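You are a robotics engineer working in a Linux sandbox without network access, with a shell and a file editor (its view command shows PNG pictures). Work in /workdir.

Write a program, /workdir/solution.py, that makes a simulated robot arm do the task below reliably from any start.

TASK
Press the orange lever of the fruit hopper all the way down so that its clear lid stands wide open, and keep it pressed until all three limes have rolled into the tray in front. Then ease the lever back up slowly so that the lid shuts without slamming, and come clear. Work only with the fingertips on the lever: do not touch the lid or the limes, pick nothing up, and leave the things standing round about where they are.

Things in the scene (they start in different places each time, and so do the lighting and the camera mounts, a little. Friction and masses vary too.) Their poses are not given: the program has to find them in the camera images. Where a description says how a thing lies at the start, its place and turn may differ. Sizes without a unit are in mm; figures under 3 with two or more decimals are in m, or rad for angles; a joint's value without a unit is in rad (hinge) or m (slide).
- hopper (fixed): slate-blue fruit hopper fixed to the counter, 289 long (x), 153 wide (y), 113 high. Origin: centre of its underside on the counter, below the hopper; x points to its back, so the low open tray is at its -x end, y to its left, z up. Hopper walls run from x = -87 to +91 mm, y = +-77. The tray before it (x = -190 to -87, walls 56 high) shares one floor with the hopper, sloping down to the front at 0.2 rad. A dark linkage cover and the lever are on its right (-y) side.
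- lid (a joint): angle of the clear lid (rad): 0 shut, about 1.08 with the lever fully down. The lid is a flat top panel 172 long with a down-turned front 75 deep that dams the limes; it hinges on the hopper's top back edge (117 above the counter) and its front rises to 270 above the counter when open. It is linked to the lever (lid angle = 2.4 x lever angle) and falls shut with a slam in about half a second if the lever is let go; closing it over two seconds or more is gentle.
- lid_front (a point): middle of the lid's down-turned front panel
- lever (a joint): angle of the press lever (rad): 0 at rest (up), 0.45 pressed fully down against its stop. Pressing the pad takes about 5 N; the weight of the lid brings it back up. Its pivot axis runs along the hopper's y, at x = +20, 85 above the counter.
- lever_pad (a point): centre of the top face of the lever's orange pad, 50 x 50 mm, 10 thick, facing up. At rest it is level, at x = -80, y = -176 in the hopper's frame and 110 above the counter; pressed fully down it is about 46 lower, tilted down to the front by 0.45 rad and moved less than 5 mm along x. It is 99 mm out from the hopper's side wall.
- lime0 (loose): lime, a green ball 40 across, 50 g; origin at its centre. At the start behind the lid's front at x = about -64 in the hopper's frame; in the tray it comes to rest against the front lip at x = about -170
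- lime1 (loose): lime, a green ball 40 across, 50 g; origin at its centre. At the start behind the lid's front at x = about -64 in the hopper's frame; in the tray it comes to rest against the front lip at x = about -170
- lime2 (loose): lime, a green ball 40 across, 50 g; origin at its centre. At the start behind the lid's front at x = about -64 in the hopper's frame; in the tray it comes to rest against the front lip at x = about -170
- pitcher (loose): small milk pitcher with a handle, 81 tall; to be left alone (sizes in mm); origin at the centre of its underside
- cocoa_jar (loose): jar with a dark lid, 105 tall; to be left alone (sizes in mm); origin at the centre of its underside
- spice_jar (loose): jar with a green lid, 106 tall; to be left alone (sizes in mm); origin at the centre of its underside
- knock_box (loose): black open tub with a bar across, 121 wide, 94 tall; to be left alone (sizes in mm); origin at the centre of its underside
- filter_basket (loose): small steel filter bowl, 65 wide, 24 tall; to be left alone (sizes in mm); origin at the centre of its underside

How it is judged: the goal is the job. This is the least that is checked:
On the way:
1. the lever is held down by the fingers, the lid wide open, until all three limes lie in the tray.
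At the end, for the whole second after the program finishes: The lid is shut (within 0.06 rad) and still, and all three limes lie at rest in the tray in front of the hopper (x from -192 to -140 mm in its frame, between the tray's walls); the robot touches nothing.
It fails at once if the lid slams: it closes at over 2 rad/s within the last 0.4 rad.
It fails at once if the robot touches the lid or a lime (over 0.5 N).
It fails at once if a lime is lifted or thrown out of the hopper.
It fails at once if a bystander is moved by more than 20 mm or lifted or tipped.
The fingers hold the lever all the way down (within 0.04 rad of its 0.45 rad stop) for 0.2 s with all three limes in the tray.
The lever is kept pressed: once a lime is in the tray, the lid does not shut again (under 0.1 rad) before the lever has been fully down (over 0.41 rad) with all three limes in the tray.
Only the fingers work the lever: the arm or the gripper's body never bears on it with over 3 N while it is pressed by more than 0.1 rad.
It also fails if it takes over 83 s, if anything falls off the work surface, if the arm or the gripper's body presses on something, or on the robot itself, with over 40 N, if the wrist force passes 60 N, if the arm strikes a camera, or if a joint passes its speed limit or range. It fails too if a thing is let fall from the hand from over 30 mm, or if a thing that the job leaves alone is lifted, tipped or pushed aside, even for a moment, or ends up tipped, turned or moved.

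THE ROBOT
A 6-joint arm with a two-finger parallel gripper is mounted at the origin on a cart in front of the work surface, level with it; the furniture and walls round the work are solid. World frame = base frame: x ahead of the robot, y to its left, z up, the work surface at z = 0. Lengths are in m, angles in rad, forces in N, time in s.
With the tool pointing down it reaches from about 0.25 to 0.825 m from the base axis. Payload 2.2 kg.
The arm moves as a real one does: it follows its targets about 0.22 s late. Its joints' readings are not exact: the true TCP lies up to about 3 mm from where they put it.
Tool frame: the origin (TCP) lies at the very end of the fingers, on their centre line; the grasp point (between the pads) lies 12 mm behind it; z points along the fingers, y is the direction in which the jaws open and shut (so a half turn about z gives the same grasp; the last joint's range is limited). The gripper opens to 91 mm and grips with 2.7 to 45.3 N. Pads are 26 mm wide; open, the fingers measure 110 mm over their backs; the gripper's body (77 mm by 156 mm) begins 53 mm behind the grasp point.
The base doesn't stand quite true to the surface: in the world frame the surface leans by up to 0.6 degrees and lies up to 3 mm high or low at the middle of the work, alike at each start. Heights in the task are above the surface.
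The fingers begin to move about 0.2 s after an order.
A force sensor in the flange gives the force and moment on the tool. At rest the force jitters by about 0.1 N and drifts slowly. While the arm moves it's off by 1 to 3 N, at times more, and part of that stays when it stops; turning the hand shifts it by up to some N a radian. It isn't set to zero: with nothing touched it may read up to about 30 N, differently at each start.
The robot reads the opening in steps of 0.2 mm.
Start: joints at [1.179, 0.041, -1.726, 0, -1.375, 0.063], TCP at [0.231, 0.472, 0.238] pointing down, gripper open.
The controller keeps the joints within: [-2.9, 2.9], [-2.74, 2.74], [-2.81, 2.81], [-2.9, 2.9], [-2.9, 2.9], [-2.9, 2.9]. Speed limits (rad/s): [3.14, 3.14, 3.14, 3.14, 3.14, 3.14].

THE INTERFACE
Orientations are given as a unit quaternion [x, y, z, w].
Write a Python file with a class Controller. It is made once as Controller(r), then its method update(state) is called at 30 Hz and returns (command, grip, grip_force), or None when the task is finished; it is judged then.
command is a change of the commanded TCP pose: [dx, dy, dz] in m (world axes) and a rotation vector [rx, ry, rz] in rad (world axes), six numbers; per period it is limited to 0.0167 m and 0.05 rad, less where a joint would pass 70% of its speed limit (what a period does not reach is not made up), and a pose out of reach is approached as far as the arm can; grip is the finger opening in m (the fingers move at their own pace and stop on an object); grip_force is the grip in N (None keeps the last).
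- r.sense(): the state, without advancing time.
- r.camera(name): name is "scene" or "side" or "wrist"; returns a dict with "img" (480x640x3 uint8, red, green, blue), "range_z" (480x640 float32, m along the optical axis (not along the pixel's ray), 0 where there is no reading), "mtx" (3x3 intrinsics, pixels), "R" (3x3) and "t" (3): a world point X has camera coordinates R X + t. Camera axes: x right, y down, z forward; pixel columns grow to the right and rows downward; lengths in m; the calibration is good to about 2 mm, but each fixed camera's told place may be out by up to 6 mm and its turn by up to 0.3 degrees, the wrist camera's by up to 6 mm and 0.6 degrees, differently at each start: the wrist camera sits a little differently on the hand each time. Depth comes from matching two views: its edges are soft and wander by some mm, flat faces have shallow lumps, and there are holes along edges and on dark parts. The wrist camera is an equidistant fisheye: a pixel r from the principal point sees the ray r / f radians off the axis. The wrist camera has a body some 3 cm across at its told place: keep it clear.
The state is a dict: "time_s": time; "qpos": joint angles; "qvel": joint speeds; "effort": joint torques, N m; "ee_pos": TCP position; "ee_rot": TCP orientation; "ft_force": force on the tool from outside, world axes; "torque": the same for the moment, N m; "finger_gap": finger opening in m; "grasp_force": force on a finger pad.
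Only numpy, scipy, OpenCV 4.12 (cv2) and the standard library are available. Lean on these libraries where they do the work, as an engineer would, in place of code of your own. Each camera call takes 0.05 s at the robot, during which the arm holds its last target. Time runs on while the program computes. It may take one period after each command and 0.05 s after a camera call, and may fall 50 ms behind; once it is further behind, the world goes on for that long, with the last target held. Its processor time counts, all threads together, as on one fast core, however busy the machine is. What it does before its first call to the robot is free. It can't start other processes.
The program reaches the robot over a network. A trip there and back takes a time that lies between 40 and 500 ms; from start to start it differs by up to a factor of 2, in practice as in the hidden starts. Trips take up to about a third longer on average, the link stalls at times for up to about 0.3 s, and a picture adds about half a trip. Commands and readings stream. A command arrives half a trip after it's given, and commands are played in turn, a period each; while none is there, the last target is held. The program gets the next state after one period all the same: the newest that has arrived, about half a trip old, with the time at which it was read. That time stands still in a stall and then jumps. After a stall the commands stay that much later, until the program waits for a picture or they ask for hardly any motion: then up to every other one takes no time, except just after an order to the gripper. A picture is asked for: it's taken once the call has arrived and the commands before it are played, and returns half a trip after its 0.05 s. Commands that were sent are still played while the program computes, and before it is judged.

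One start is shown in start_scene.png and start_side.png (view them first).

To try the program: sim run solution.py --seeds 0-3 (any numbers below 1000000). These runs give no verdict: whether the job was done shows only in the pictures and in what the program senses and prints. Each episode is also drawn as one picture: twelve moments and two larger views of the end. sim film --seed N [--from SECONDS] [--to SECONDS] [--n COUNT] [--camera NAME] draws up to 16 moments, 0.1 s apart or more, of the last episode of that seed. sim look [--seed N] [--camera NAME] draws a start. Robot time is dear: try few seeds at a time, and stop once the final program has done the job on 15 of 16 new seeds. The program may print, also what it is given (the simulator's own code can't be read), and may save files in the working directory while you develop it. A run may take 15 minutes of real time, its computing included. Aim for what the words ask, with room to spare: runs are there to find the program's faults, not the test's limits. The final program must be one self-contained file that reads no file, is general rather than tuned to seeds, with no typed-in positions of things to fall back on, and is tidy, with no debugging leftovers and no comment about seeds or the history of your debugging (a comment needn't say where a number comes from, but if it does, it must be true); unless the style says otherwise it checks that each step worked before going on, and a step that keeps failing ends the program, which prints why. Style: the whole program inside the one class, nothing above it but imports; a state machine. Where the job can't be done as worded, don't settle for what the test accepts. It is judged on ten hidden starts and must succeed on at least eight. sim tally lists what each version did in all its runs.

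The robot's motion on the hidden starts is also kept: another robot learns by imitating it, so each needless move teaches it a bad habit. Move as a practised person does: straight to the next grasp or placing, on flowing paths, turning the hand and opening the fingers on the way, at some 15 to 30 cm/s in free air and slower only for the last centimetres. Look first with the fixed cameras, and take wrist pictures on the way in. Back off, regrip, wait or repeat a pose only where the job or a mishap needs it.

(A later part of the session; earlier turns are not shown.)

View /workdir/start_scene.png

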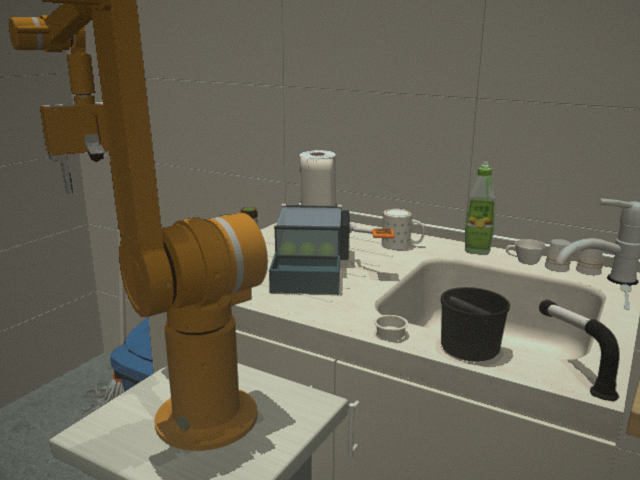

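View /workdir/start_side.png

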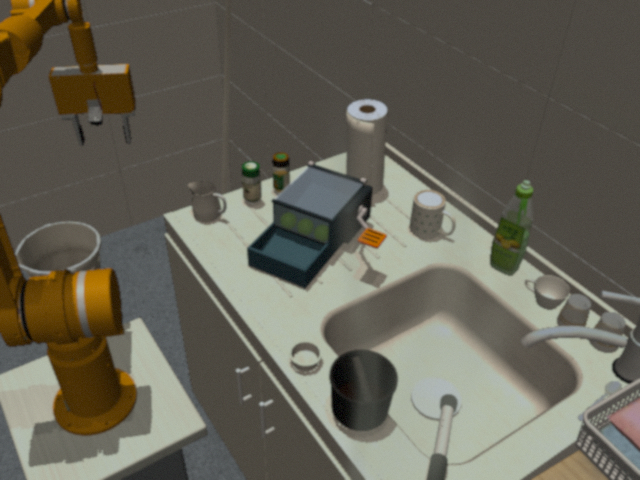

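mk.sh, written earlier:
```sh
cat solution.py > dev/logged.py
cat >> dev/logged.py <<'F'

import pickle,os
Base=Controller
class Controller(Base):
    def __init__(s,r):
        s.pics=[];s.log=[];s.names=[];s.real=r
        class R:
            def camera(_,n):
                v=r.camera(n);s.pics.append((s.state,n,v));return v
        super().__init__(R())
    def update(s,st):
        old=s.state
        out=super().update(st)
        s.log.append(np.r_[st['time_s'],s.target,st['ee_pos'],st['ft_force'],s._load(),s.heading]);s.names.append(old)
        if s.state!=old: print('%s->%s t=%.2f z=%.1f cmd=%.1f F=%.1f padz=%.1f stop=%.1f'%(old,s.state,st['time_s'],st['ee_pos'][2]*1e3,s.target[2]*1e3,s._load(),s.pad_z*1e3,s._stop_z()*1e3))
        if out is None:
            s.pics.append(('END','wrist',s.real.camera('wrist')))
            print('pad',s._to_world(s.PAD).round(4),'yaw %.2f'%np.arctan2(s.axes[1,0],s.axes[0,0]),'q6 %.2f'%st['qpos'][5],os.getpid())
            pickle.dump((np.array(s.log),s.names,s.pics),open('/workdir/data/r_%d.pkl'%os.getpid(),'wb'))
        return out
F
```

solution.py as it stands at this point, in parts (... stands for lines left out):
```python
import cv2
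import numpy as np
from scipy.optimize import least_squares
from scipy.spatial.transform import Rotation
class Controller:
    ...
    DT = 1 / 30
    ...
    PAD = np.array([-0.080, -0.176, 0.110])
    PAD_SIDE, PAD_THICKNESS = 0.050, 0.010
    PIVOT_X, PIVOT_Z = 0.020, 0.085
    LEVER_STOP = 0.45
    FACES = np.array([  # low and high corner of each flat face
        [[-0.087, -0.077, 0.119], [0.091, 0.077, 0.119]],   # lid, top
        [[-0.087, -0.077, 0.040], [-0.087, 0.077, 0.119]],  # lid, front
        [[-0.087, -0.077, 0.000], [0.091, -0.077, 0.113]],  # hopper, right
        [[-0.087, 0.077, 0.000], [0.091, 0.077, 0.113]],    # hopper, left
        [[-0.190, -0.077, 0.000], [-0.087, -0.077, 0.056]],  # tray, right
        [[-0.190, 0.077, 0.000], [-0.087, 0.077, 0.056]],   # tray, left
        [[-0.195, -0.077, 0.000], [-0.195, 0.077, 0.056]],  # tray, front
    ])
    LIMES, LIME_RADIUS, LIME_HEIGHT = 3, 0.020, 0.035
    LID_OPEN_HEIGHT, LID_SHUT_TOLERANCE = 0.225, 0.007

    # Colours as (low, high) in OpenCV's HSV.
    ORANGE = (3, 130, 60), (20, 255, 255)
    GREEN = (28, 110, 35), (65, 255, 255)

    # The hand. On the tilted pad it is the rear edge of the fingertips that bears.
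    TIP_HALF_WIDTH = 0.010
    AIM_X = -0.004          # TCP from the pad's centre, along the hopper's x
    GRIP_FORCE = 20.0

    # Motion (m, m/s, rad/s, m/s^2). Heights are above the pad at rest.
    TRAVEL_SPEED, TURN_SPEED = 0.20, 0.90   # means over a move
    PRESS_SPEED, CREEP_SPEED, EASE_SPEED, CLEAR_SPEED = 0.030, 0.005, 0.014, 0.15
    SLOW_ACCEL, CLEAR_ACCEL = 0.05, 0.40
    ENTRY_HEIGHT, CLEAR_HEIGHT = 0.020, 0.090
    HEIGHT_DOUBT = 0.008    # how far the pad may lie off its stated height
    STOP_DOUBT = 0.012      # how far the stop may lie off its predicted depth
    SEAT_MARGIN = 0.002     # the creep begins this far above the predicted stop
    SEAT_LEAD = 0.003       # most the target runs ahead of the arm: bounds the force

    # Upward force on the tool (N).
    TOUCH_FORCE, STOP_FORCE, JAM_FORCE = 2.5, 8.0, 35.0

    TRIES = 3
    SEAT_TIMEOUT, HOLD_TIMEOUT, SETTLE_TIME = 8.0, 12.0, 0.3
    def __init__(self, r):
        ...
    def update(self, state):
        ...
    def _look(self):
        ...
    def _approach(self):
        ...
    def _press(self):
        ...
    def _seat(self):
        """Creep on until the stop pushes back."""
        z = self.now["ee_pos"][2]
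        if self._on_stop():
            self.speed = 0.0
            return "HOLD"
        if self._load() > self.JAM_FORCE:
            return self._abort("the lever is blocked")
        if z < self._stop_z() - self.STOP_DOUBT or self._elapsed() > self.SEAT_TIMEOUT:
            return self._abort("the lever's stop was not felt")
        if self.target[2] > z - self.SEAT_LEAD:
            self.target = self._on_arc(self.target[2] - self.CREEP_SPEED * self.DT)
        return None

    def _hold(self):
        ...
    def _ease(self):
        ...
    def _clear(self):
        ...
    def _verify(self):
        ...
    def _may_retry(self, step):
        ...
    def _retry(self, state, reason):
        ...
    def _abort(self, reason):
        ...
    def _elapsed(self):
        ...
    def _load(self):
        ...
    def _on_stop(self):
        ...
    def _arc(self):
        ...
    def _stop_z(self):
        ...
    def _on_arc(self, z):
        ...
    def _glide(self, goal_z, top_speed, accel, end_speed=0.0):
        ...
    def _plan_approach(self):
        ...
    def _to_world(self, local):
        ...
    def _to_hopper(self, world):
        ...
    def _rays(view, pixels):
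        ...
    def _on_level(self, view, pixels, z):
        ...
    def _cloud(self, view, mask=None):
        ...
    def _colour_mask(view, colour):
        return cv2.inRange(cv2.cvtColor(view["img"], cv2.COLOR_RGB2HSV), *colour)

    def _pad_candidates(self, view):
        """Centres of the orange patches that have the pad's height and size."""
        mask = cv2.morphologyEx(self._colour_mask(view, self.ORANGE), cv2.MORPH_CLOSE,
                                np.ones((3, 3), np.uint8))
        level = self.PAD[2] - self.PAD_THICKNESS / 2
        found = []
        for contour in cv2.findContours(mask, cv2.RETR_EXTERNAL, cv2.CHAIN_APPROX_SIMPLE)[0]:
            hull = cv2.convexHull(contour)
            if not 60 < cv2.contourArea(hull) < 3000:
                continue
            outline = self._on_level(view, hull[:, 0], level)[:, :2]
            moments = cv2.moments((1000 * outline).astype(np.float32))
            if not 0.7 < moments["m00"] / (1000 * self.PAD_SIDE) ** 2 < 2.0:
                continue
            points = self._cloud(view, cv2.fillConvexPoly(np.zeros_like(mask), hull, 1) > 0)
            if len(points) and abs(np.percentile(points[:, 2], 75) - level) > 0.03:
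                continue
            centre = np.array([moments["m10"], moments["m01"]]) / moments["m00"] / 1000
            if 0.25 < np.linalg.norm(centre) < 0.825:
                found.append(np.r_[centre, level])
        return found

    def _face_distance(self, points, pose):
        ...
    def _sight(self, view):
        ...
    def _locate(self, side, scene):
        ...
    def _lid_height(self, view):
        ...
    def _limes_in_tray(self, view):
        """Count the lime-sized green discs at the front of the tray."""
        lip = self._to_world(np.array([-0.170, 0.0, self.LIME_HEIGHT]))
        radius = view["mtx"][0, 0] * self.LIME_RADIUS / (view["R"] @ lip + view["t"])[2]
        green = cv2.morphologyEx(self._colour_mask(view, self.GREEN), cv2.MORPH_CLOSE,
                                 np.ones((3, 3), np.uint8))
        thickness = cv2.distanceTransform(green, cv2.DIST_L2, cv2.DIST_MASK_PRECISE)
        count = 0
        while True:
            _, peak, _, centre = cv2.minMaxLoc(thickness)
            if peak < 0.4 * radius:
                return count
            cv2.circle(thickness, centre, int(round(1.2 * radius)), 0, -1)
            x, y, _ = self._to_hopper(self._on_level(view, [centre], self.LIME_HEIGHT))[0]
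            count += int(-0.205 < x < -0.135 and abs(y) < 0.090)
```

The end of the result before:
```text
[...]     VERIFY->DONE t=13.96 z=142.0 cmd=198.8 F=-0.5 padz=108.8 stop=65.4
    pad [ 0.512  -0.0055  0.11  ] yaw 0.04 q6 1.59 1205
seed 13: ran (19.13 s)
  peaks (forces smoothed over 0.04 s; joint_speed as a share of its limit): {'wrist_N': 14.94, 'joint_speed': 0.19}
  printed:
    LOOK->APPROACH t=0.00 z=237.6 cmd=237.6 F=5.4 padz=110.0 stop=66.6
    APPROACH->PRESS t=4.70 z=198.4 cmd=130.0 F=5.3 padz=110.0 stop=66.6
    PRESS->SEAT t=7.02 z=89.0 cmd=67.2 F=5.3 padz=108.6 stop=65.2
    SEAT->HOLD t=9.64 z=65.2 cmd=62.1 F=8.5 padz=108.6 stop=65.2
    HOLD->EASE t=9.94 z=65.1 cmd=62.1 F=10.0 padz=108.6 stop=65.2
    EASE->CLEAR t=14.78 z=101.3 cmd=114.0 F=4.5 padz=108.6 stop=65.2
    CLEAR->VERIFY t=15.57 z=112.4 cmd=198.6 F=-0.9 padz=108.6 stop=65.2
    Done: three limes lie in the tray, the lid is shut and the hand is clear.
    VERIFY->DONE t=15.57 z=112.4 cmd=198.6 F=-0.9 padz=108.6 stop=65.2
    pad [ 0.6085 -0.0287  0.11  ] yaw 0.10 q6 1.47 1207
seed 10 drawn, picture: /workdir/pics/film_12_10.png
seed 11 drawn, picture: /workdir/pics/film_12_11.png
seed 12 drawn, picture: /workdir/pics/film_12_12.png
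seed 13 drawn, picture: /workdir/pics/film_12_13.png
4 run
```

```bash
cd /workdir; cat > dev/r.py <<'E'
import sys,pickle,numpy as np,cv2
rows=[]
for p in sys.argv[1:]:
    L,N,P=pickle.load(open('data/r_%s.pkl'%p,'rb'))
    h=[v for s,n,v in P if s=='HOLD'][0]['img'];e=[v for s,n,v in P if s=='VERIFY'][-1]['img'];w=P[-1][2]['img']
    f=lambda i:cv2.resize(i[150:330,200:440],None,fx=2,fy=2,interpolation=cv2.INTER_CUBIC)
    rows.append(np.hstack([f(h),f(e),w[100:460,240:520]]))
if len(rows)>4:
    rows+= [0*rows[0]]*(len(rows)%2); rows=[np.hstack(rows[i:i+2]) for i in range(0,len(rows),2)]
cv2.imwrite('pics/a.png',np.vstack(rows)[...,::-1])
E
python3 dev/r.py 1200 1204 1205 1207; python3 - <<'E'
import pickle,numpy as np
np.set_printoptions(precision=1,suppress=True,linewidth=200)
L,N,P=pickle.load(open('/workdir/data/r_1204.pkl','rb'))
f0=L[N.index('PRESS')+20,7:10]
for i in range(90,len(L),5): l=L[i];print(N[i],'%.2f'%l[0],l[1:4]*1e3,l[4:7]*1e3,l[7:10]-f0,'%.1f'%l[10])
E
```

View /workdir/pics/a.png

```text
APPROACH 4.44 [498.6 -93.4 157.5] [415.8  70.8 214.4] [-1.4 -0.2  0.7] -5.1
APPROACH 4.62 [ 502.8 -102.4  141.8] [434.1  33.3 207.9] [-2.4 -0.5 -0.1] -5.9
APPROACH 4.71 [ 503.7 -104.2  131.2] [443.6  13.3 203.6] [-1.7 -1.1  0.7] -5.0
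PRESS 4.80 [ 503.7 -104.3  126. ] [452.8  -6.  198.7] [-0.9  0.2  1.2] 0.6
PRESS 5.08 [ 503.7 -104.3  121. ] [477.2 -57.9 180. ] [-2.1 -1.6  0.9] 0.0
PRESS 5.23 [ 503.7 -104.3  116. ] [486.8 -78.6 167.4] [-0.1  0.4  0.9] -0.4
PRESS 5.44 [ 503.7 -104.3  111. ] [495.3 -96.3 148.4] [-0.2  0.4  1.1] -0.1
PRESS 5.51 [ 502.7 -104.2  106. ] [497.8 -99.2 143.2] [0.7 0.2 0.7] -0.2
PRESS 5.77 [ 501.8 -104.2  101. ] [ 503.5 -103.3  130.7] [ 0.1 -1.1  0.8] 0.0
PRESS 5.84 [ 501.1 -104.2   96. ] [ 504.7 -103.6  128.8] [ 0.1 -0.6  1. ] 0.1
PRESS 5.98 [ 500.6 -104.1   91. ] [ 506.8 -104.1  125.8] [-0.1 -0.3  1. ] 0.0
PRESS 6.27 [ 500.5 -104.1   86. ] [ 505.1 -104.   115.4] [ 0.2 -0.2  0.9] -0.1
PRESS 6.45 [ 500.5 -104.1   81. ] [ 503.6 -103.9  109.1] [-0.1 -0.3  1.1] 0.1
PRESS 6.61 [ 500.7 -104.1   76. ] [ 502.8 -103.9  105.3] [-2.7  0.5  7.6] 6.6
PRESS 6.78 [ 501.2 -104.2   71.5] [ 501.8 -103.9  100.2] [-2.7  0.4  6.9] 5.9
PRESS 6.91 [ 501.6 -104.2   68.4] [ 501.1 -103.9   96.1] [-2.3 -0.3  7.2] 6.2
PRESS 6.97 [ 501.8 -104.2   66.9] [ 500.9 -103.9   94.3] [-2.3 -0.2  6.8] 5.8
SEAT 7.13 [ 501.8 -104.2   66.9] [ 500.5 -103.9   89.1] [-3.5  0.2  6.6] 5.6
SEAT 7.42 [ 501.8 -104.2   66.9] [ 500.3 -103.8   80.2] [-3.8  0.2  5.6] 4.6
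SEAT 7.61 [ 501.8 -104.2   66.9] [ 500.7 -103.8   74.2] [-3.7  1.3  4.2] 3.2
SEAT 7.76 [ 501.8 -104.2   66.9] [ 501.1 -103.9   70.7] [-3.3  1.7  4.4] 3.4
SEAT 7.92 [ 501.9 -104.2   66.2] [ 501.5 -103.9   68.5] [-3.1  2.2  2.9] 1.9
SEAT 8.04 [ 502.1 -104.2   65.4] [ 501.6 -104.    67.8] [-3.1  2.   3.2] 2.2
SEAT 8.28 [ 502.2 -104.2   64.5] [ 501.7 -104.    67.6] [-3.4  1.6  3.1] 2.1
SEAT 8.44 [ 502.2 -104.2   64.5] [ 501.8 -104.    67.6] [-3.5  1.4  3.2] 2.2
SEAT 8.55 [ 502.2 -104.2   64.4] [ 501.8 -104.    67.5] [-3.6  1.4  3.3] 2.3
SEAT 8.73 [ 502.2 -104.2   63.7] [ 502.  -104.    66.8] [-4.1  1.4  2.8] 1.8
SEAT 8.91 [ 502.2 -104.2   63.2] [ 502.1 -104.1   66.3] [-4.2  1.2  2.8] 1.8
SEAT 9.07 [ 502.2 -104.2   63. ] [ 502.2 -104.1   66.1] [-5.5  1.6  7.1] 6.1
SEAT 9.28 [ 502.2 -104.2   62.9] [ 502.2 -104.    66. ] [-5.7  1.8  9. ] 8.0
HOLD 9.43 [ 502.2 -104.2   62.9] [ 502.2 -104.1   65.9] [-7.2  2.4 11.6] 10.6
HOLD 9.60 [ 502.2 -104.2   62.9] [ 502.2 -104.1   65.8] [-8.5  2.7 14.2] 13.2
EASE 10.55 [ 502.2 -104.2   63.7] [ 502.3 -104.1   65.7] [-9.8  3.  16.7] 15.7
EASE 10.71 [ 502.  -104.2   65.8] [ 502.3 -104.1   65.7] [-9.8  2.9 16.6] 15.7
EASE 10.91 [ 501.6 -104.2   68.1] [ 502.3 -104.1   65.7] [-9.7  2.9 16.8] 15.8
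EASE 11.06 [ 501.3 -104.2   70.5] [ 502.3 -104.1   65.7] [-9.8  2.8 16.6] 15.6
EASE 11.15 [ 501.  -104.2   72.8] [ 502.3 -104.1   65.7] [-9.8  3.  16.8] 15.8
EASE 11.36 [ 500.8 -104.1   75.1] [ 502.3 -104.1   65.7] [-9.8  3.1 16.8] 15.8
EASE 11.57 [ 500.6 -104.1   77.5] [ 502.3 -104.1   65.7] [-9.8  3.  16.8] 15.9
EASE 11.68 [ 500.5 -104.1   79.8] [ 502.3 -104.1   65.8] [-9.5  2.8 13.8] 12.8
EASE 11.76 [ 500.5 -104.1   82.1] [ 502.2 -104.1   66.1] [-6.4  2.   7.5] 6.6
EASE 11.93 [ 500.5 -104.1   84.5] [ 502.1 -104.1   67.4] [-1.4  0.   1.9] 1.0
EASE 12.23 [ 500.5 -104.1   86.8] [ 500.4 -103.9   74. ] [ 1.2 -0.8  3.8] 2.8
EASE 12.41 [ 500.6 -104.1   89.1] [ 499.3 -103.7   76.3] [ 1.7 -0.5  4.1] 3.1
EASE 12.56 [ 500.8 -104.1   91.5] [ 499.  -103.7   78.8] [-0.8 -0.9  3.8] 2.8
EASE 12.67 [ 501.  -104.2   93.8] [ 499.1 -103.7   80.6] [-2.3 -1.1  2.9] 1.9
EASE 12.90 [ 501.3 -104.2   96.1] [ 499.2 -103.7   84.1] [-4.9 -1.1  4.1] 3.1
EASE 13.04 [ 501.6 -104.2   98.5] [ 499.2 -103.8   86.2] [-5.2 -1.3  4.5] 3.5
EASE 13.22 [ 502.  -104.2  100.8] [ 499.3 -103.8   88.7] [-5.6 -1.   4.9] 3.9
EASE 13.39 [ 502.5 -104.2  103.1] [ 499.5 -103.8   91.2] [-5.6 -0.8  5. ] 4.0
EASE 13.56 [ 503.  -104.2  105.5] [ 499.7 -103.8   93.6] [-5.8 -1.   5.5] 4.5
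EASE 13.69 [ 503.6 -104.2  107.8] [ 500.  -103.8   95.5] [-6.  -0.8  5.4] 4.4
EASE 13.91 [ 503.7 -104.3  110.1] [ 500.4 -103.9   98.6] [-5.3 -0.   5.5] 4.5
EASE 14.05 [ 503.7 -104.3  112.5] [ 500.8 -103.9  100.6] [-6.2  0.8  6.1] 5.2
CLEAR 14.24 [ 503.7 -104.3  121.5] [ 501.5 -104.   103.5] [-5.1  1.5  6.4] 5.5
CLEAR 14.37 [ 503.7 -104.3  141.6] [ 502.1 -104.1  105.3] [-5.2  1.4  5.9] 4.9
CLEAR 14.57 [ 503.7 -104.3  166.6] [ 503.1 -104.2  108.3] [-3.4  0.9  5.7] 4.7
CLEAR 14.70 [ 503.7 -104.3  188.2] [ 504.2 -104.4  109.7] [0.2 0.3 1.4] 0.4
CLEAR 14.87 [ 503.7 -104.3  198.2] [ 503.8 -104.3  112.4] [0.1 0.7 0.7] -0.3
```

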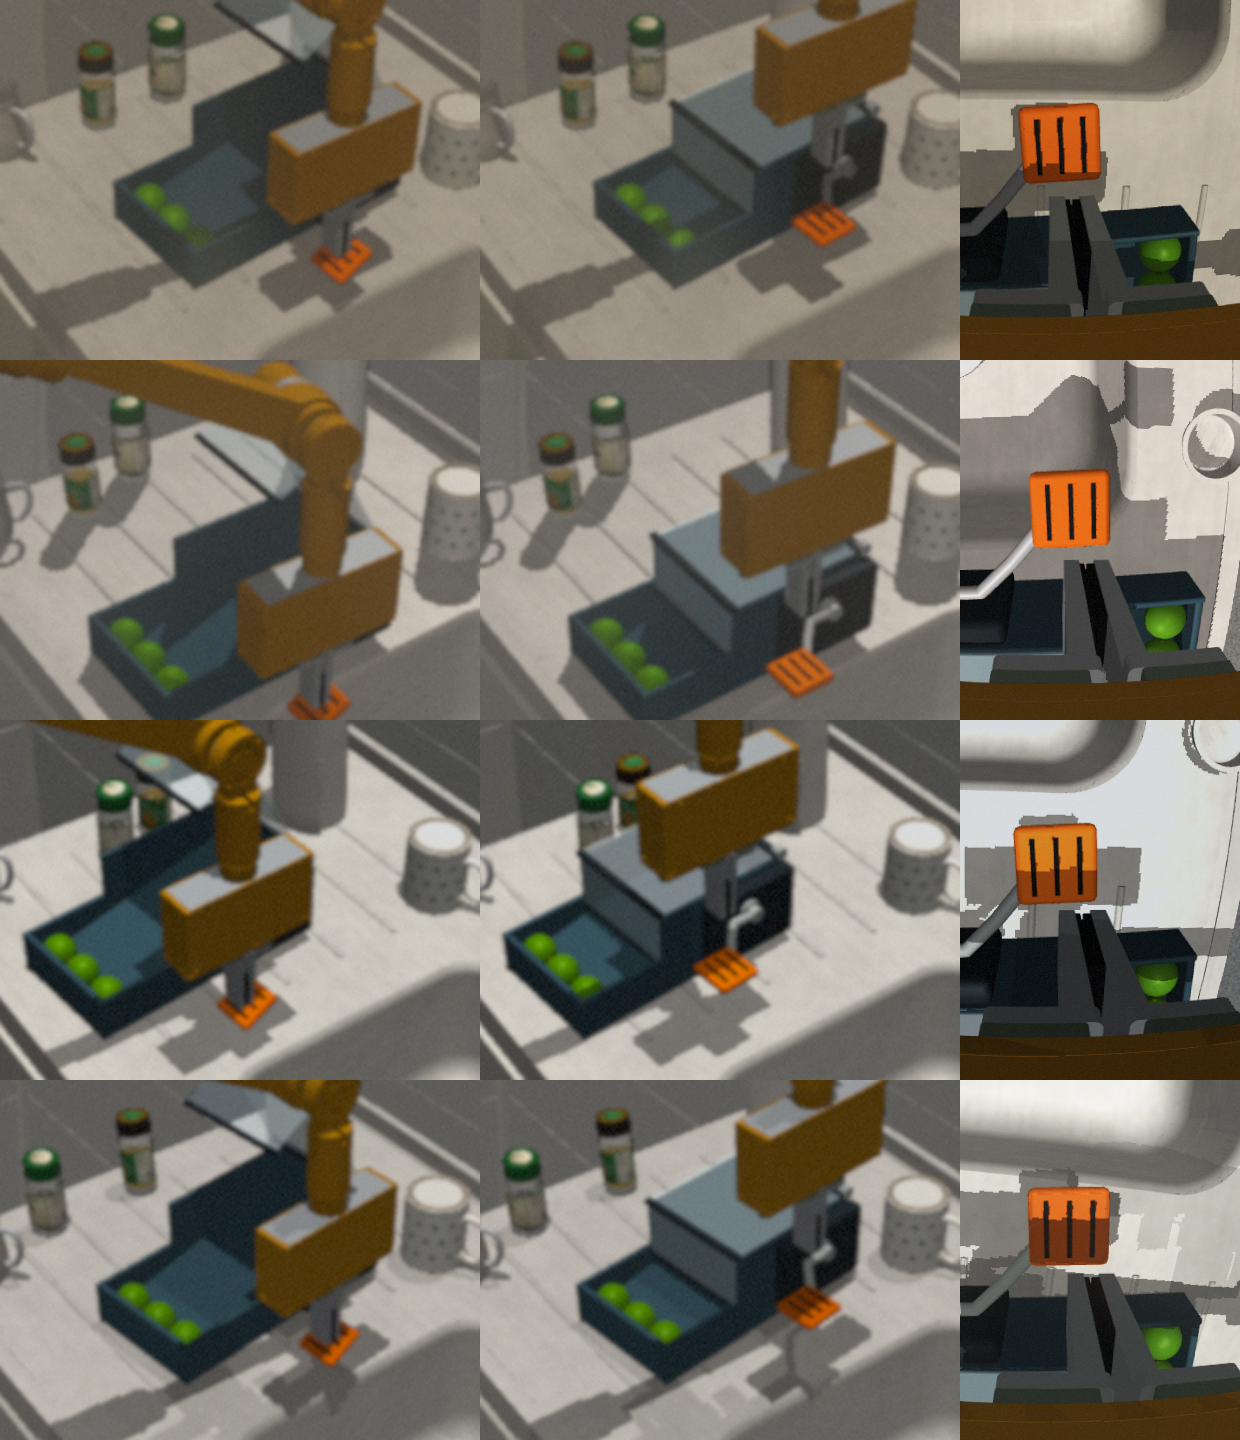

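```bash
cd /workdir; cat > dev/col.py <<'E'
import sys,glob,pickle,numpy as np,cv2
sys.path.insert(0,'.')
from solution import Controller
T=[]
for f in sorted(glob.glob('data/r_*.pkl')):
    L,N,P=pickle.load(open(f,'rb'));c=Controller(None);c._locate(P[0][2],P[1][2])
    for v in (P[0][2],P[1][2]):
        q=v['mtx']@(v['R']@c._sight(v)[0]+v['t']);u,w=(q[:2]/q[2]).round().astype(int)
        print(f,np.percentile(cv2.cvtColor(v['img'],cv2.COLOR_RGB2HSV)[w-3:w+4,u-7:u+8].reshape(-1,3),[10,50,90],axis=0).T.tolist())
    v=P[2][2];q=v['mtx']@(v['R']@c._to_world(np.array([-.17,0,.035]))+v['t']);u,w=(q[:2]/q[2]).round().astype(int)
    im=v['img'][w-40:w+40,u-45:u+45];b=cv2.GaussianBlur(im,(3,3),0);hsv=cv2.cvtColor(b,cv2.COLOR_RGB2HSV)
    g=b.astype(float);ex=(g[...,1]-np.maximum(g[...,0],g[...,2]))/g[...,1]
    t=[im,cv2.cvtColor(np.clip(ex*600,0,255).astype(np.uint8),cv2.COLOR_GRAY2RGB)]
    for s in(45,60,80): t.append(cv2.cvtColor(cv2.inRange(hsv,(30,s,20),(68,255,255)),cv2.COLOR_GRAY2RGB))
    T.append(cv2.resize(np.hstack(t),None,fx=3,fy=3,interpolation=0))
    if '1200' in f: print(hsv[50:60:2,50:66:2].transpose(2,0,1))
cv2.imwrite('pics/a.png',np.vstack(T)[...,::-1])
L,N,P=pickle.load(open('data/r_1207.pkl','rb'));print(L[N.index('EASE'):,10][:20].round(1))
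E
python3 dev/col.py
```

View /workdir/pics/a.png

```text
data/r_1200.pkl [[10.0, 11.0, 12.0], [187.0, 214.0, 227.0], [119.0, 150.0, 169.0]]
data/r_1200.pkl [[10.0, 11.0, 11.0], [163.4, 182.0, 193.0], [127.2, 167.0, 206.0]]
[[[ 42  42  41  42  41  41  45  60]
  [ 41  42  41  41  41  42  60  72]
  [ 43  41  41  43  48  60  66  53]
  [ 52  44  48  56  66  50  53  42]
  [ 72  69  60  53  53  45  38  38]]

 [[103  98 100  98  84  57  23  15]
  [102 103 106  96  83  52  14  18]
  [ 85  98  94  74  44  21  18  15]
  [ 36  61  49  27  18  11  15  19]
  [ 17  23  14  14  15  15  15  15]]

 [[ 77  78  79  78  76  72  67  68]
  [ 80  82  82  80  77  74  72  72]
  [ 81  83  81  79  76  74  72  70]
  [ 77  80  78  76  71  70  69  67]
  [ 74  76  73  71  68  68  67  67]]]
data/r_1204.pkl [[11.0, 12.0, 13.0], [189.0, 210.0, 223.0], [131.0, 170.0, 187.60000000000002]]
data/r_1204.pkl [[11.0, 12.0, 13.0], [201.0, 213.0, 226.0], [100.4, 139.0, 156.0]]
data/r_1205.pkl [[15.0, 15.0, 16.0], [253.0, 255.0, 255.0], [143.0, 182.0, 209.0]]
data/r_1205.pkl [[12.0, 13.0, 13.0], [166.2, 188.0, 202.0], [141.4, 192.0, 226.60000000000002]]
data/r_1207.pkl [[13.0, 14.0, 14.0], [252.4, 255.0, 255.0], [147.0, 181.0, 208.0]]
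data/r_1207.pkl [[12.0, 12.0, 13.0], [198.8, 210.0, 218.0], [137.8, 173.0, 219.20000000000002]]
[11.9 11.8 11.8 11.8 11.7 11.7 11.7 11.7 12.  11.8 11.8 11.8 12.  11.9
 11.8 11.8 11.7 11.8 11.8 11.9]
```

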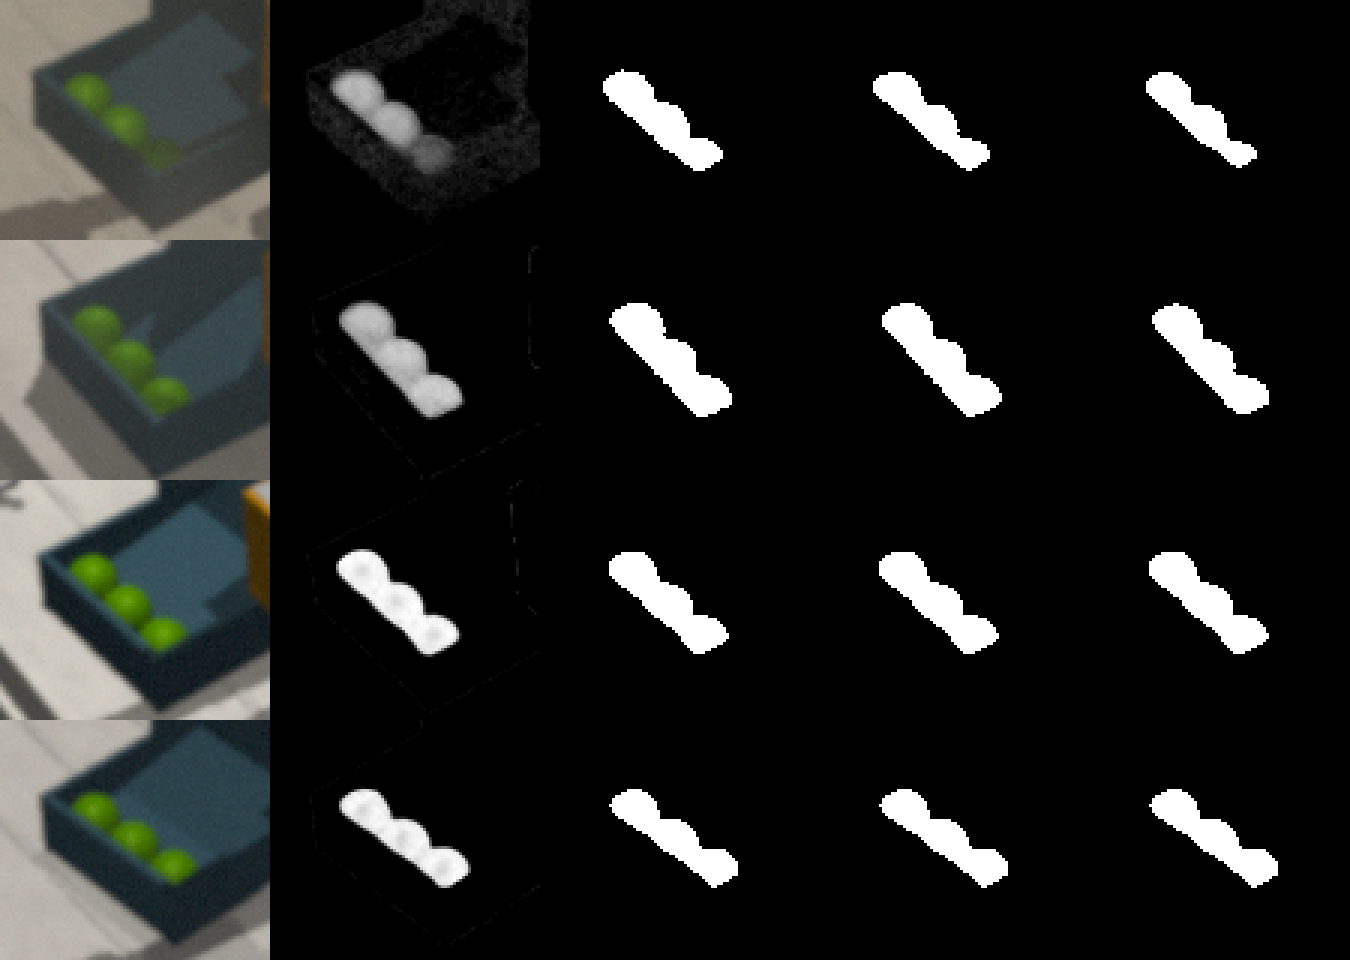

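```bash
cd /workdir; python3 - <<'E'
s=open('solution.py').read()
def rep(a,b):
    global s
    assert a in s,a
    s=s.replace(a,b)
rep("ORANGE = (3, 130, 60), (20, 255, 255)","ORANGE = (3, 120, 60), (20, 255, 255)")
rep("GREEN = (28, 110, 35), (65, 255, 255)","GREEN = (30, 50, 20), (68, 255, 255)")
rep('''        return cv2.inRange(cv2.cvtColor(view["img"], cv2.COLOR_RGB2HSV), *colour)
''','''        hsv = cv2.cvtColor(cv2.GaussianBlur(view["img"], (3, 3), 0), cv2.COLOR_RGB2HSV)
        mask = cv2.inRange(hsv, *colour)
        return cv2.morphologyEx(mask, cv2.MORPH_CLOSE, np.ones((3, 3), np.uint8))
''')
rep('''        mask = cv2.morphologyEx(self._colour_mask(view, self.ORANGE), cv2.MORPH_CLOSE,
                                np.ones((3, 3), np.uint8))
''','''        mask = self._colour_mask(view, self.ORANGE)
''')
rep('''        green = cv2.morphologyEx(self._colour_mask(view, self.GREEN), cv2.MORPH_CLOSE,
                                 np.ones((3, 3), np.uint8))
''','''        green = self._colour_mask(view, self.GREEN)
''')
rep("0.030, 0.005, 0.014, 0.15","0.030, 0.004, 0.014, 0.15")
rep("SEAT_MARGIN = 0.002 ","SEAT_MARGIN = 0.003 ")
rep("SEAT_LEAD = 0.003       # most the target runs ahead of the arm: bounds the force","SEAT_LEAD = 0.004       # past that stop, the target's lead on the arm: bounds the force")
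rep("if self.target[2] > z - self.SEAT_LEAD:","if self.target[2] > min(self._stop_z(), z - self.SEAT_LEAD):")
rep("AIM_X = -0.004 ","AIM_X = -0.005 ")
open('solution.py','w').write(s)
E
cat > dev/t2.py <<'E'
import sys,glob,pickle,numpy as np,cv2
sys.path.insert(0,'.')
from solution import Controller
for f in sorted(glob.glob('data/r_*.pkl')):
    L,N,P=pickle.load(open(f,'rb'));c=Controller(None);ok=c._locate(P[0][2],P[1][2])
    print(f,ok,c._to_world(c.PAD).round(4),[c._sight(P[i][2]) is not None for i in(0,1)],[(s[0],c._limes_in_tray(v),round(float(c._lid_height(v)),3)) for s,n,v in P if n=='side'][-5:])
E
python3 dev/t2.py; python3 dev/t.py | cut -c1-250 | grep -E "pkl|dside"; sh dev/mk.sh; sim run dev/logged.py --seeds 20-25
```

```text
data/r_1200.pkl True [ 0.6016 -0.0239  0.11  ] [True, True] [('H', 3, 0.256), ('H', 3, 0.255), ('H', 3, 0.255), ('H', 3, 0.258), ('V', 3, 0.126)]
data/r_1204.pkl True [ 0.508  -0.1043  0.11  ] [True, True] [('L', 0, 0.124), ('H', 3, 0.255), ('V', 3, 0.125)]
data/r_1205.pkl True [ 0.512  -0.0053  0.11  ] [True, True] [('L', 0, 0.124), ('H', 3, 0.248), ('V', 3, 0.125)]
data/r_1207.pkl True [ 0.6084 -0.0288  0.11  ] [True, True] [('L', 0, 0.125), ('H', 3, 0.254), ('V', 3, 0.124)]
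data/c0_881.pkl True [ 0.5539 -0.0369  0.11  ] [(1, (array([ 0.5536, -0.0399,  0.105 ]), np.float64(0.28641107181917147))), (1, (array([ 0.5553, -0.0342,  0.105 ]), np.float64(0.2773543755240812)))] 0.11617850857618095 0 0.3128378139999999
data/c1_882.pkl True [ 0.5297 -0.009   0.11  ] [(1, (array([ 0.5307, -0.008 ,  0.105 ]), np.float64(-0.04024629319174006))), (1, (array([ 0.5247, -0.0115,  0.105 ]), np.float64(0.02377063661761513)))] 0.12423217017171462 0 0.30440015099999984
data/c2_880.pkl True [ 0.5758 -0.0219  0.11  ] [(1, (array([ 0.5752, -0.0245,  0.105 ]), np.float64(0.456262481935001))), (1, (array([ 0.5783, -0.0191,  0.105 ]), np.float64(0.4908786990700655)))] 0.11893923409877016 0 0.25563746
data/c3_878.pkl True [0.5099 0.0021 0.11  ] [(1, (array([0.508 , 0.0044, 0.105 ]), np.float64(-0.08160758060268929))), (1, (array([0.5193, 0.0038, 0.105 ]), np.float64(-0.03403354701036021)))] 0.11526754103720699 0 0.2660256590000003
data/c4_914.pkl True [0.5886 0.005  0.11  ] [(1, (array([0.5882, 0.0021, 0.105 ]), np.float64(-0.03504975077485189))), (1, (array([0.5899, 0.0076, 0.105 ]), np.float64(-0.006165426775278441)))] 0.12348076806729003 0 0.25641874
data/c5_917.pkl True [ 0.5984 -0.0055  0.11  ] [(1, (array([ 0.5983, -0.0028,  0.105 ]), np.float64(0.07761180236070643))), (1, (array([ 0.5999, -0.007 ,  0.105 ]), np.float64(0.10385347933720956)))] 0.12927175545521022 0 0.2475568199999998
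[ 0.5297 -0.0091  0.11  ] (array([ 0.5278, -0.0101]), np.float64(-0.03959564466665071)) [('side', np.float64(0.12347425087337424), 0), ('dside', np.float64(0.2560402275165402), 3), ('eside', np.float64(0.1251137650548418), 3)]
[ 0.554  -0.0369  0.11  ] (array([ 0.5536, -0.0375]), np.float64(0.24372638020819556)) [('side', np.float64(0.11792477570956983), 0), ('dside', np.float64(0.2546926328810358), 3), ('eside', np.float64(0.11636252444424122), 3)]
seed 20: ran (15.96 s)
  peaks (forces smoothed over 0.04 s; joint_speed as a share of its limit): {'wrist_N': 21.91, 'joint_speed': 0.2}
  printed:
    LOOK->APPROACH t=0.00 z=237.6 cmd=237.6 F=1.8 padz=110.0 stop=66.2
    APPROACH->PRESS t=4.00 z=188.6 cmd=130.0 F=1.9 padz=110.0 stop=66.2
    PRESS->SEAT t=6.28 z=84.6 cmd=68.0 F=6.0 padz=108.8 stop=65.0
    SEAT->HOLD t=7.98 z=65.9 cmd=61.8 F=8.9 padz=108.8 stop=65.0
    HOLD->EASE t=8.31 z=65.7 cmd=61.8 F=14.7 padz=108.8 stop=65.0
    EASE->CLEAR t=12.60 z=105.1 cmd=113.8 F=5.2 padz=108.8 stop=65.0
    CLEAR->VERIFY t=13.42 z=130.3 cmd=198.8 F=0.0 padz=108.8 stop=65.0
    Done: three limes lie in the tray, the lid is shut and the hand is clear.
    VERIFY->DONE t=13.45 z=134.1 cmd=198.8 F=-0.3 padz=108.8 stop=65.0
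    pad [ 0.569  -0.0175  0.11  ] yaw 0.23 q6 1.36 1373
seed 21: ran (19.59 s)
  peaks (forces smoothed over 0.04 s; joint_speed as a share of its limit): {'wrist_N': 19.59, 'joint_speed': 0.24}
  printed:
    LOOK->APPROACH t=0.00 z=237.6 cmd=237.6 F=-0.7 padz=110.0 stop=66.2
    APPROACH->PRESS t=4.47 z=197.6 cmd=130.0 F=-1.5 padz=110.0 stop=66.2
    PRESS->SEAT t=6.68 z=91.1 cmd=68.4 F=5.4 padz=109.2 stop=65.4
    SEAT->HOLD t=9.98 z=61.5 cmd=57.6 F=10.4 padz=109.2 stop=65.4
    HOLD->EASE t=10.28 z=61.3 cmd=57.6 F=15.3 padz=109.2 stop=65.4
    EASE->CLEAR t=15.35 z=102.2 cmd=114.1 F=4.0 padz=109.2 stop=65.4
    CLEAR->VERIFY t=16.11 z=112.6 cmd=199.2 F=-0.6 padz=109.2 stop=65.4
    Done: three limes lie in the tray, the lid is shut and the hand is clear.
    VERIFY->DONE t=16.14 z=113.3 cmd=199.2 F=-0.5 padz=109.2 stop=65.4
    pad [0.5426 0.0316 0.11  ] yaw -0.02 q6 1.71 1376
seed 22: ran (18.48 s)
  peaks (forces smoothed over 0.04 s; joint_speed as a share of its limit): {'wrist_N': 18.23, 'joint_speed': 0.21}
  printed:
    LOOK->APPROACH t=0.00 z=237.6 cmd=237.6 F=-15.9 padz=110.0 stop=66.2
    APPROACH->PRESS t=4.69 z=195.2 cmd=130.0 F=-15.8 padz=110.0 stop=66.2
    PRESS->SEAT t=7.17 z=88.7 cmd=66.6 F=5.9 padz=107.4 stop=63.6
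    SEAT->HOLD t=9.78 z=61.6 cmd=57.5 F=8.3 padz=107.4 stop=63.6
    HOLD->EASE t=10.12 z=61.4 cmd=57.5 F=13.1 padz=107.4 stop=63.6
    EASE->CLEAR t=14.76 z=102.6 cmd=112.7 F=5.0 padz=107.4 stop=63.6
    CLEAR->VERIFY t=15.63 z=124.8 cmd=197.4 F=-0.4 padz=107.4 stop=63.6
    Done: three limes lie in the tray, the lid is shut and the hand is clear.
    VERIFY->DONE t=15.67 z=128.2 cmd=197.4 F=-0.5 padz=107.4 stop=63.6
    pad [ 0.6004 -0.1521  0.11  ] yaw 0.29 q6 1.08 1377
seed 23: ran (17.22 s)
  peaks (forces smoothed over 0.04 s; joint_speed as a share of its limit): {'wrist_N': 20.78, 'joint_speed': 0.21}
  printed:
    LOOK->APPROACH t=0.00 z=237.6 cmd=237.6 F=-1.2 padz=110.0 stop=66.2
    APPROACH->PRESS t=4.28 z=179.8 cmd=130.0 F=-1.1 padz=110.0 stop=66.2
    PRESS->SEAT t=6.57 z=82.2 cmd=67.3 F=5.1 padz=108.1 stop=64.3
    SEAT->HOLD t=8.74 z=63.6 cmd=59.6 F=8.7 padz=108.1 stop=64.3
    HOLD->EASE t=9.04 z=63.4 cmd=59.6 F=14.3 padz=108.1 stop=64.3
    EASE->CLEAR t=13.55 z=102.8 cmd=113.4 F=4.4 padz=108.1 stop=64.3
    CLEAR->VERIFY t=14.38 z=118.3 cmd=198.1 F=-1.3 padz=108.1 stop=64.3
    Done: three limes lie in the tray, the lid is shut and the hand is clear.
    VERIFY->DONE t=14.45 z=123.3 cmd=198.1 F=-1.7 padz=108.1 stop=64.3
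    pad [ 0.539  -0.0791  0.11  ] yaw 0.05 q6 1.44 1374
seed 24: ran (16.51 s)
  peaks (forces smoothed over 0.04 s; joint_speed as a share of its limit): {'wrist_N': 19.38, 'joint_speed': 0.2}
  printed:
    LOOK->APPROACH t=0.00 z=237.6 cmd=237.6 F=3.8 padz=110.0 stop=66.2
    APPROACH->PRESS t=3.95 z=179.4 cmd=130.0 F=3.7 padz=110.0 stop=66.2
    PRESS->SEAT t=6.25 z=79.5 cmd=67.3 F=4.2 padz=108.1 stop=64.3
    SEAT->HOLD t=8.44 z=63.1 cmd=59.0 F=8.6 padz=108.1 stop=64.3
    HOLD->EASE t=8.76 z=62.9 cmd=59.0 F=14.1 padz=108.1 stop=64.3
    EASE->CLEAR t=13.22 z=105.4 cmd=113.3 F=4.5 padz=108.1 stop=64.3
    CLEAR->VERIFY t=14.08 z=136.8 cmd=198.1 F=-0.5 padz=108.1 stop=64.3
    Done: three limes lie in the tray, the lid is shut and the hand is clear.
    VERIFY->DONE t=14.12 z=141.1 cmd=198.1 F=-0.1 padz=108.1 stop=64.3
    pad [ 0.5652 -0.0203  0.11  ] yaw 0.23 q6 1.37 1405
seed 25: ran (18.35 s)
  peaks (forces smoothed over 0.04 s; joint_speed as a share of its limit): {'wrist_N': 18.64, 'joint_speed': 0.21}
  printed:
    LOOK->APPROACH t=0.00 z=237.6 cmd=237.6 F=0.2 padz=110.0 stop=66.2
    APPROACH->PRESS t=4.93 z=186.9 cmd=130.0 F=0.1 padz=110.0 stop=66.2
    PRESS->SEAT t=7.22 z=84.5 cmd=67.3 F=4.8 padz=108.1 stop=64.3
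    SEAT->HOLD t=9.37 z=64.4 cmd=60.5 F=8.1 padz=108.1 stop=64.3
    HOLD->EASE t=9.69 z=64.2 cmd=60.5 F=12.9 padz=108.1 stop=64.3
    EASE->CLEAR t=14.30 z=102.0 cmd=113.3 F=3.3 padz=108.1 stop=64.3
    CLEAR->VERIFY t=15.15 z=115.5 cmd=198.1 F=-0.6 padz=108.1 stop=64.3
    Done: three limes lie in the tray, the lid is shut and the hand is clear.
    VERIFY->DONE t=15.20 z=118.2 cmd=198.1 F=-0.1 padz=108.1 stop=64.3
    pad [ 0.5816 -0.1201  0.11  ] yaw 0.15 q6 1.27 1413
seed 20 drawn, picture: /workdir/pics/film_18_20.png
seed 21 drawn, picture: /workdir/pics/film_18_21.png
seed 22 drawn, picture: /workdir/pics/film_18_22.png
seed 23 drawn, picture: /workdir/pics/film_18_23.png
seed 24 drawn, picture: /workdir/pics/film_18_24.png
seed 25 drawn, picture: /workdir/pics/film_18_25.png
6 run
```

```bash
cd /workdir; python3 dev/r.py 1373 1376 1377 1374 1405 1413
```

View /workdir/pics/a.png

```bash
cd /workdir; sim film --seed 21 --from 3 --to 18 --n 16 --camera wrist
```

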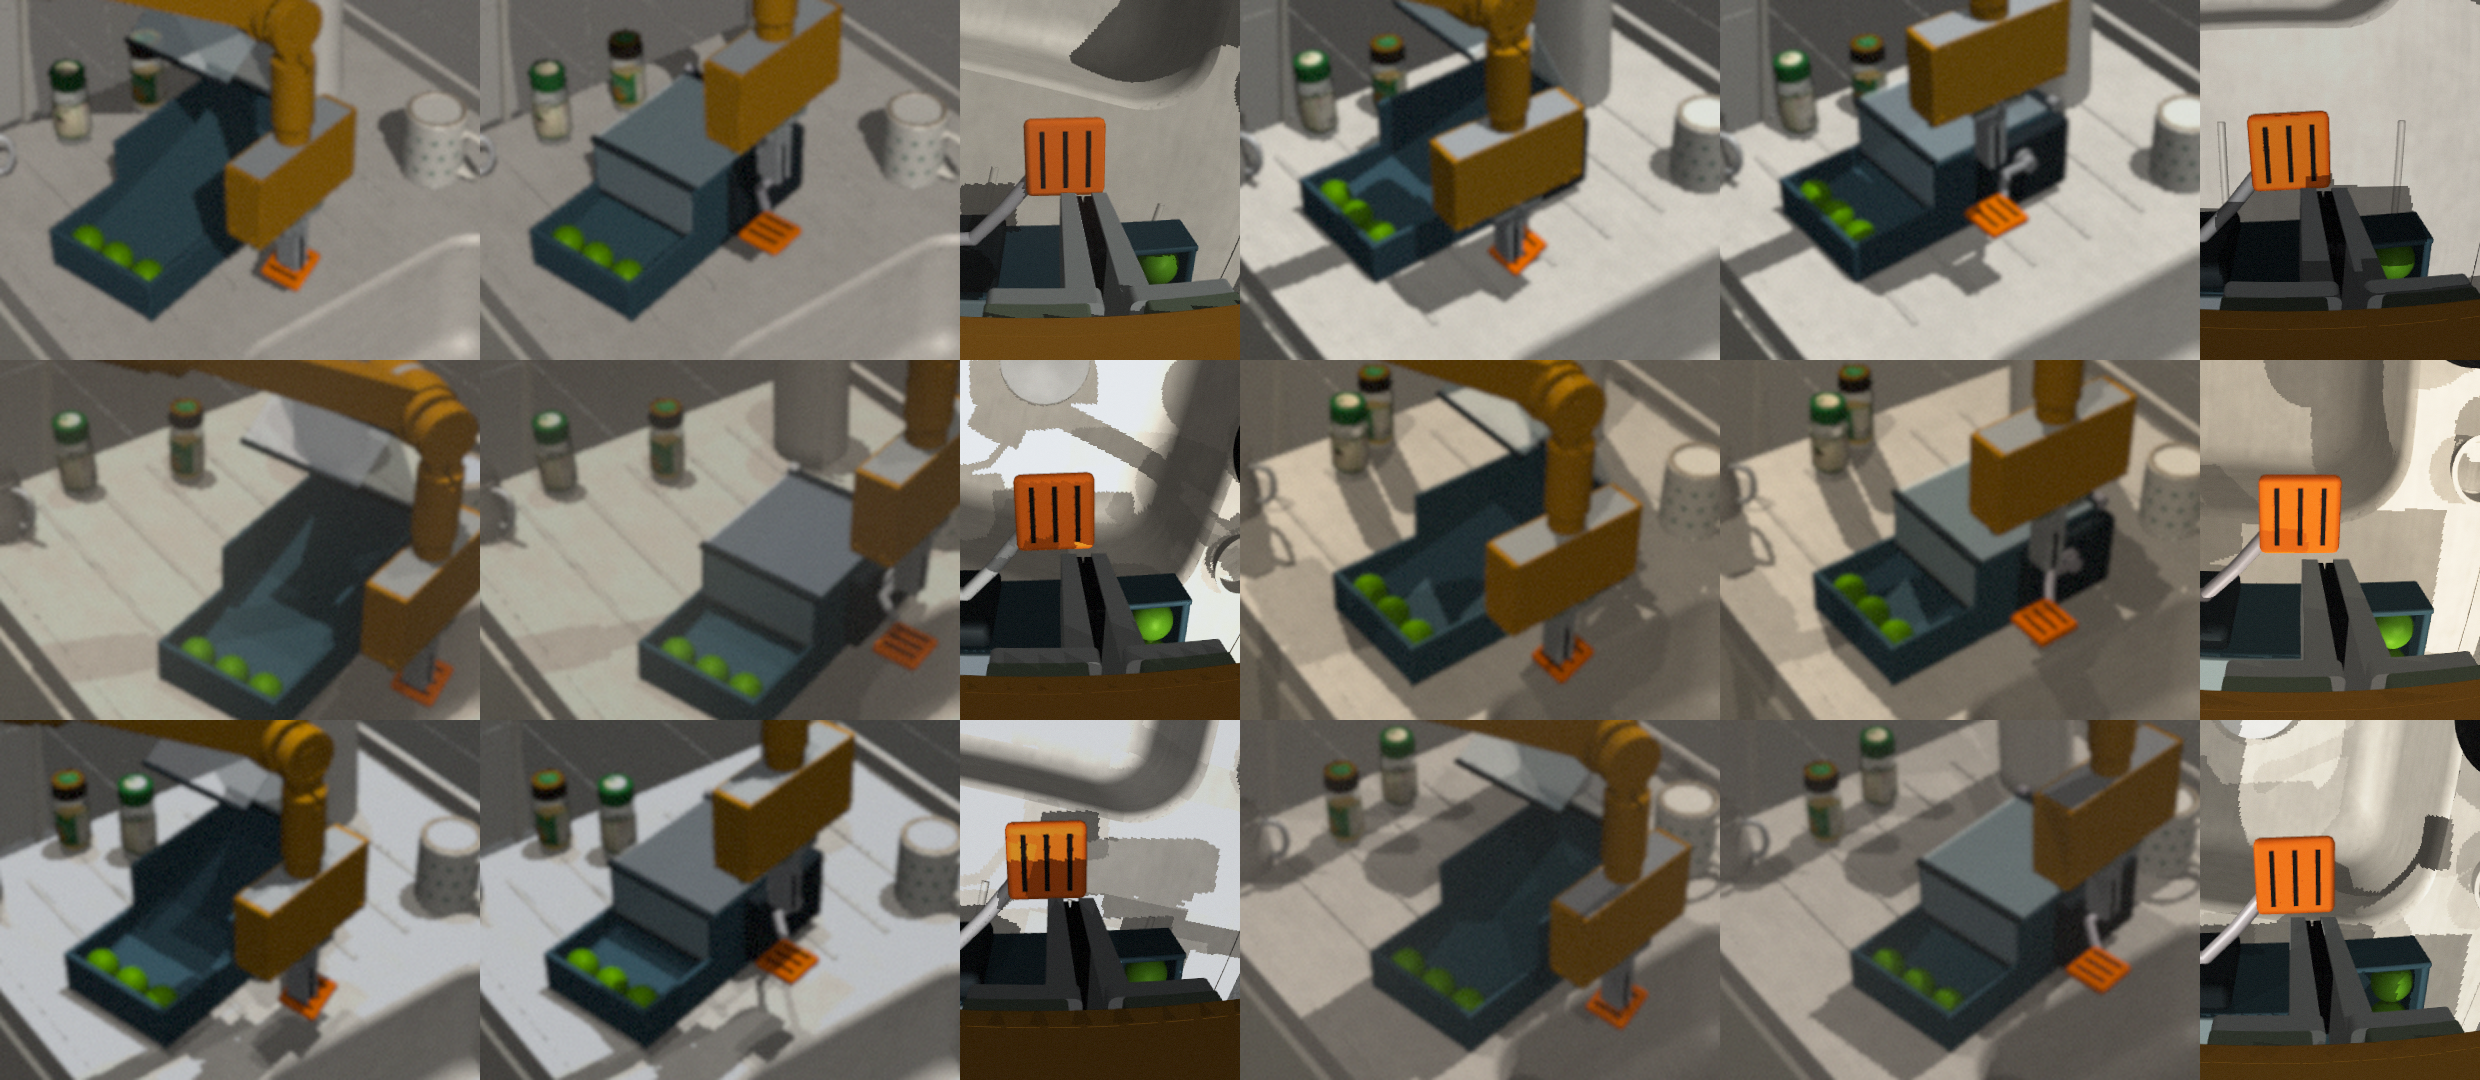

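```text
picture: /workdir/pics/part_0_21.png
```

View /workdir/pics/part_0_21.png

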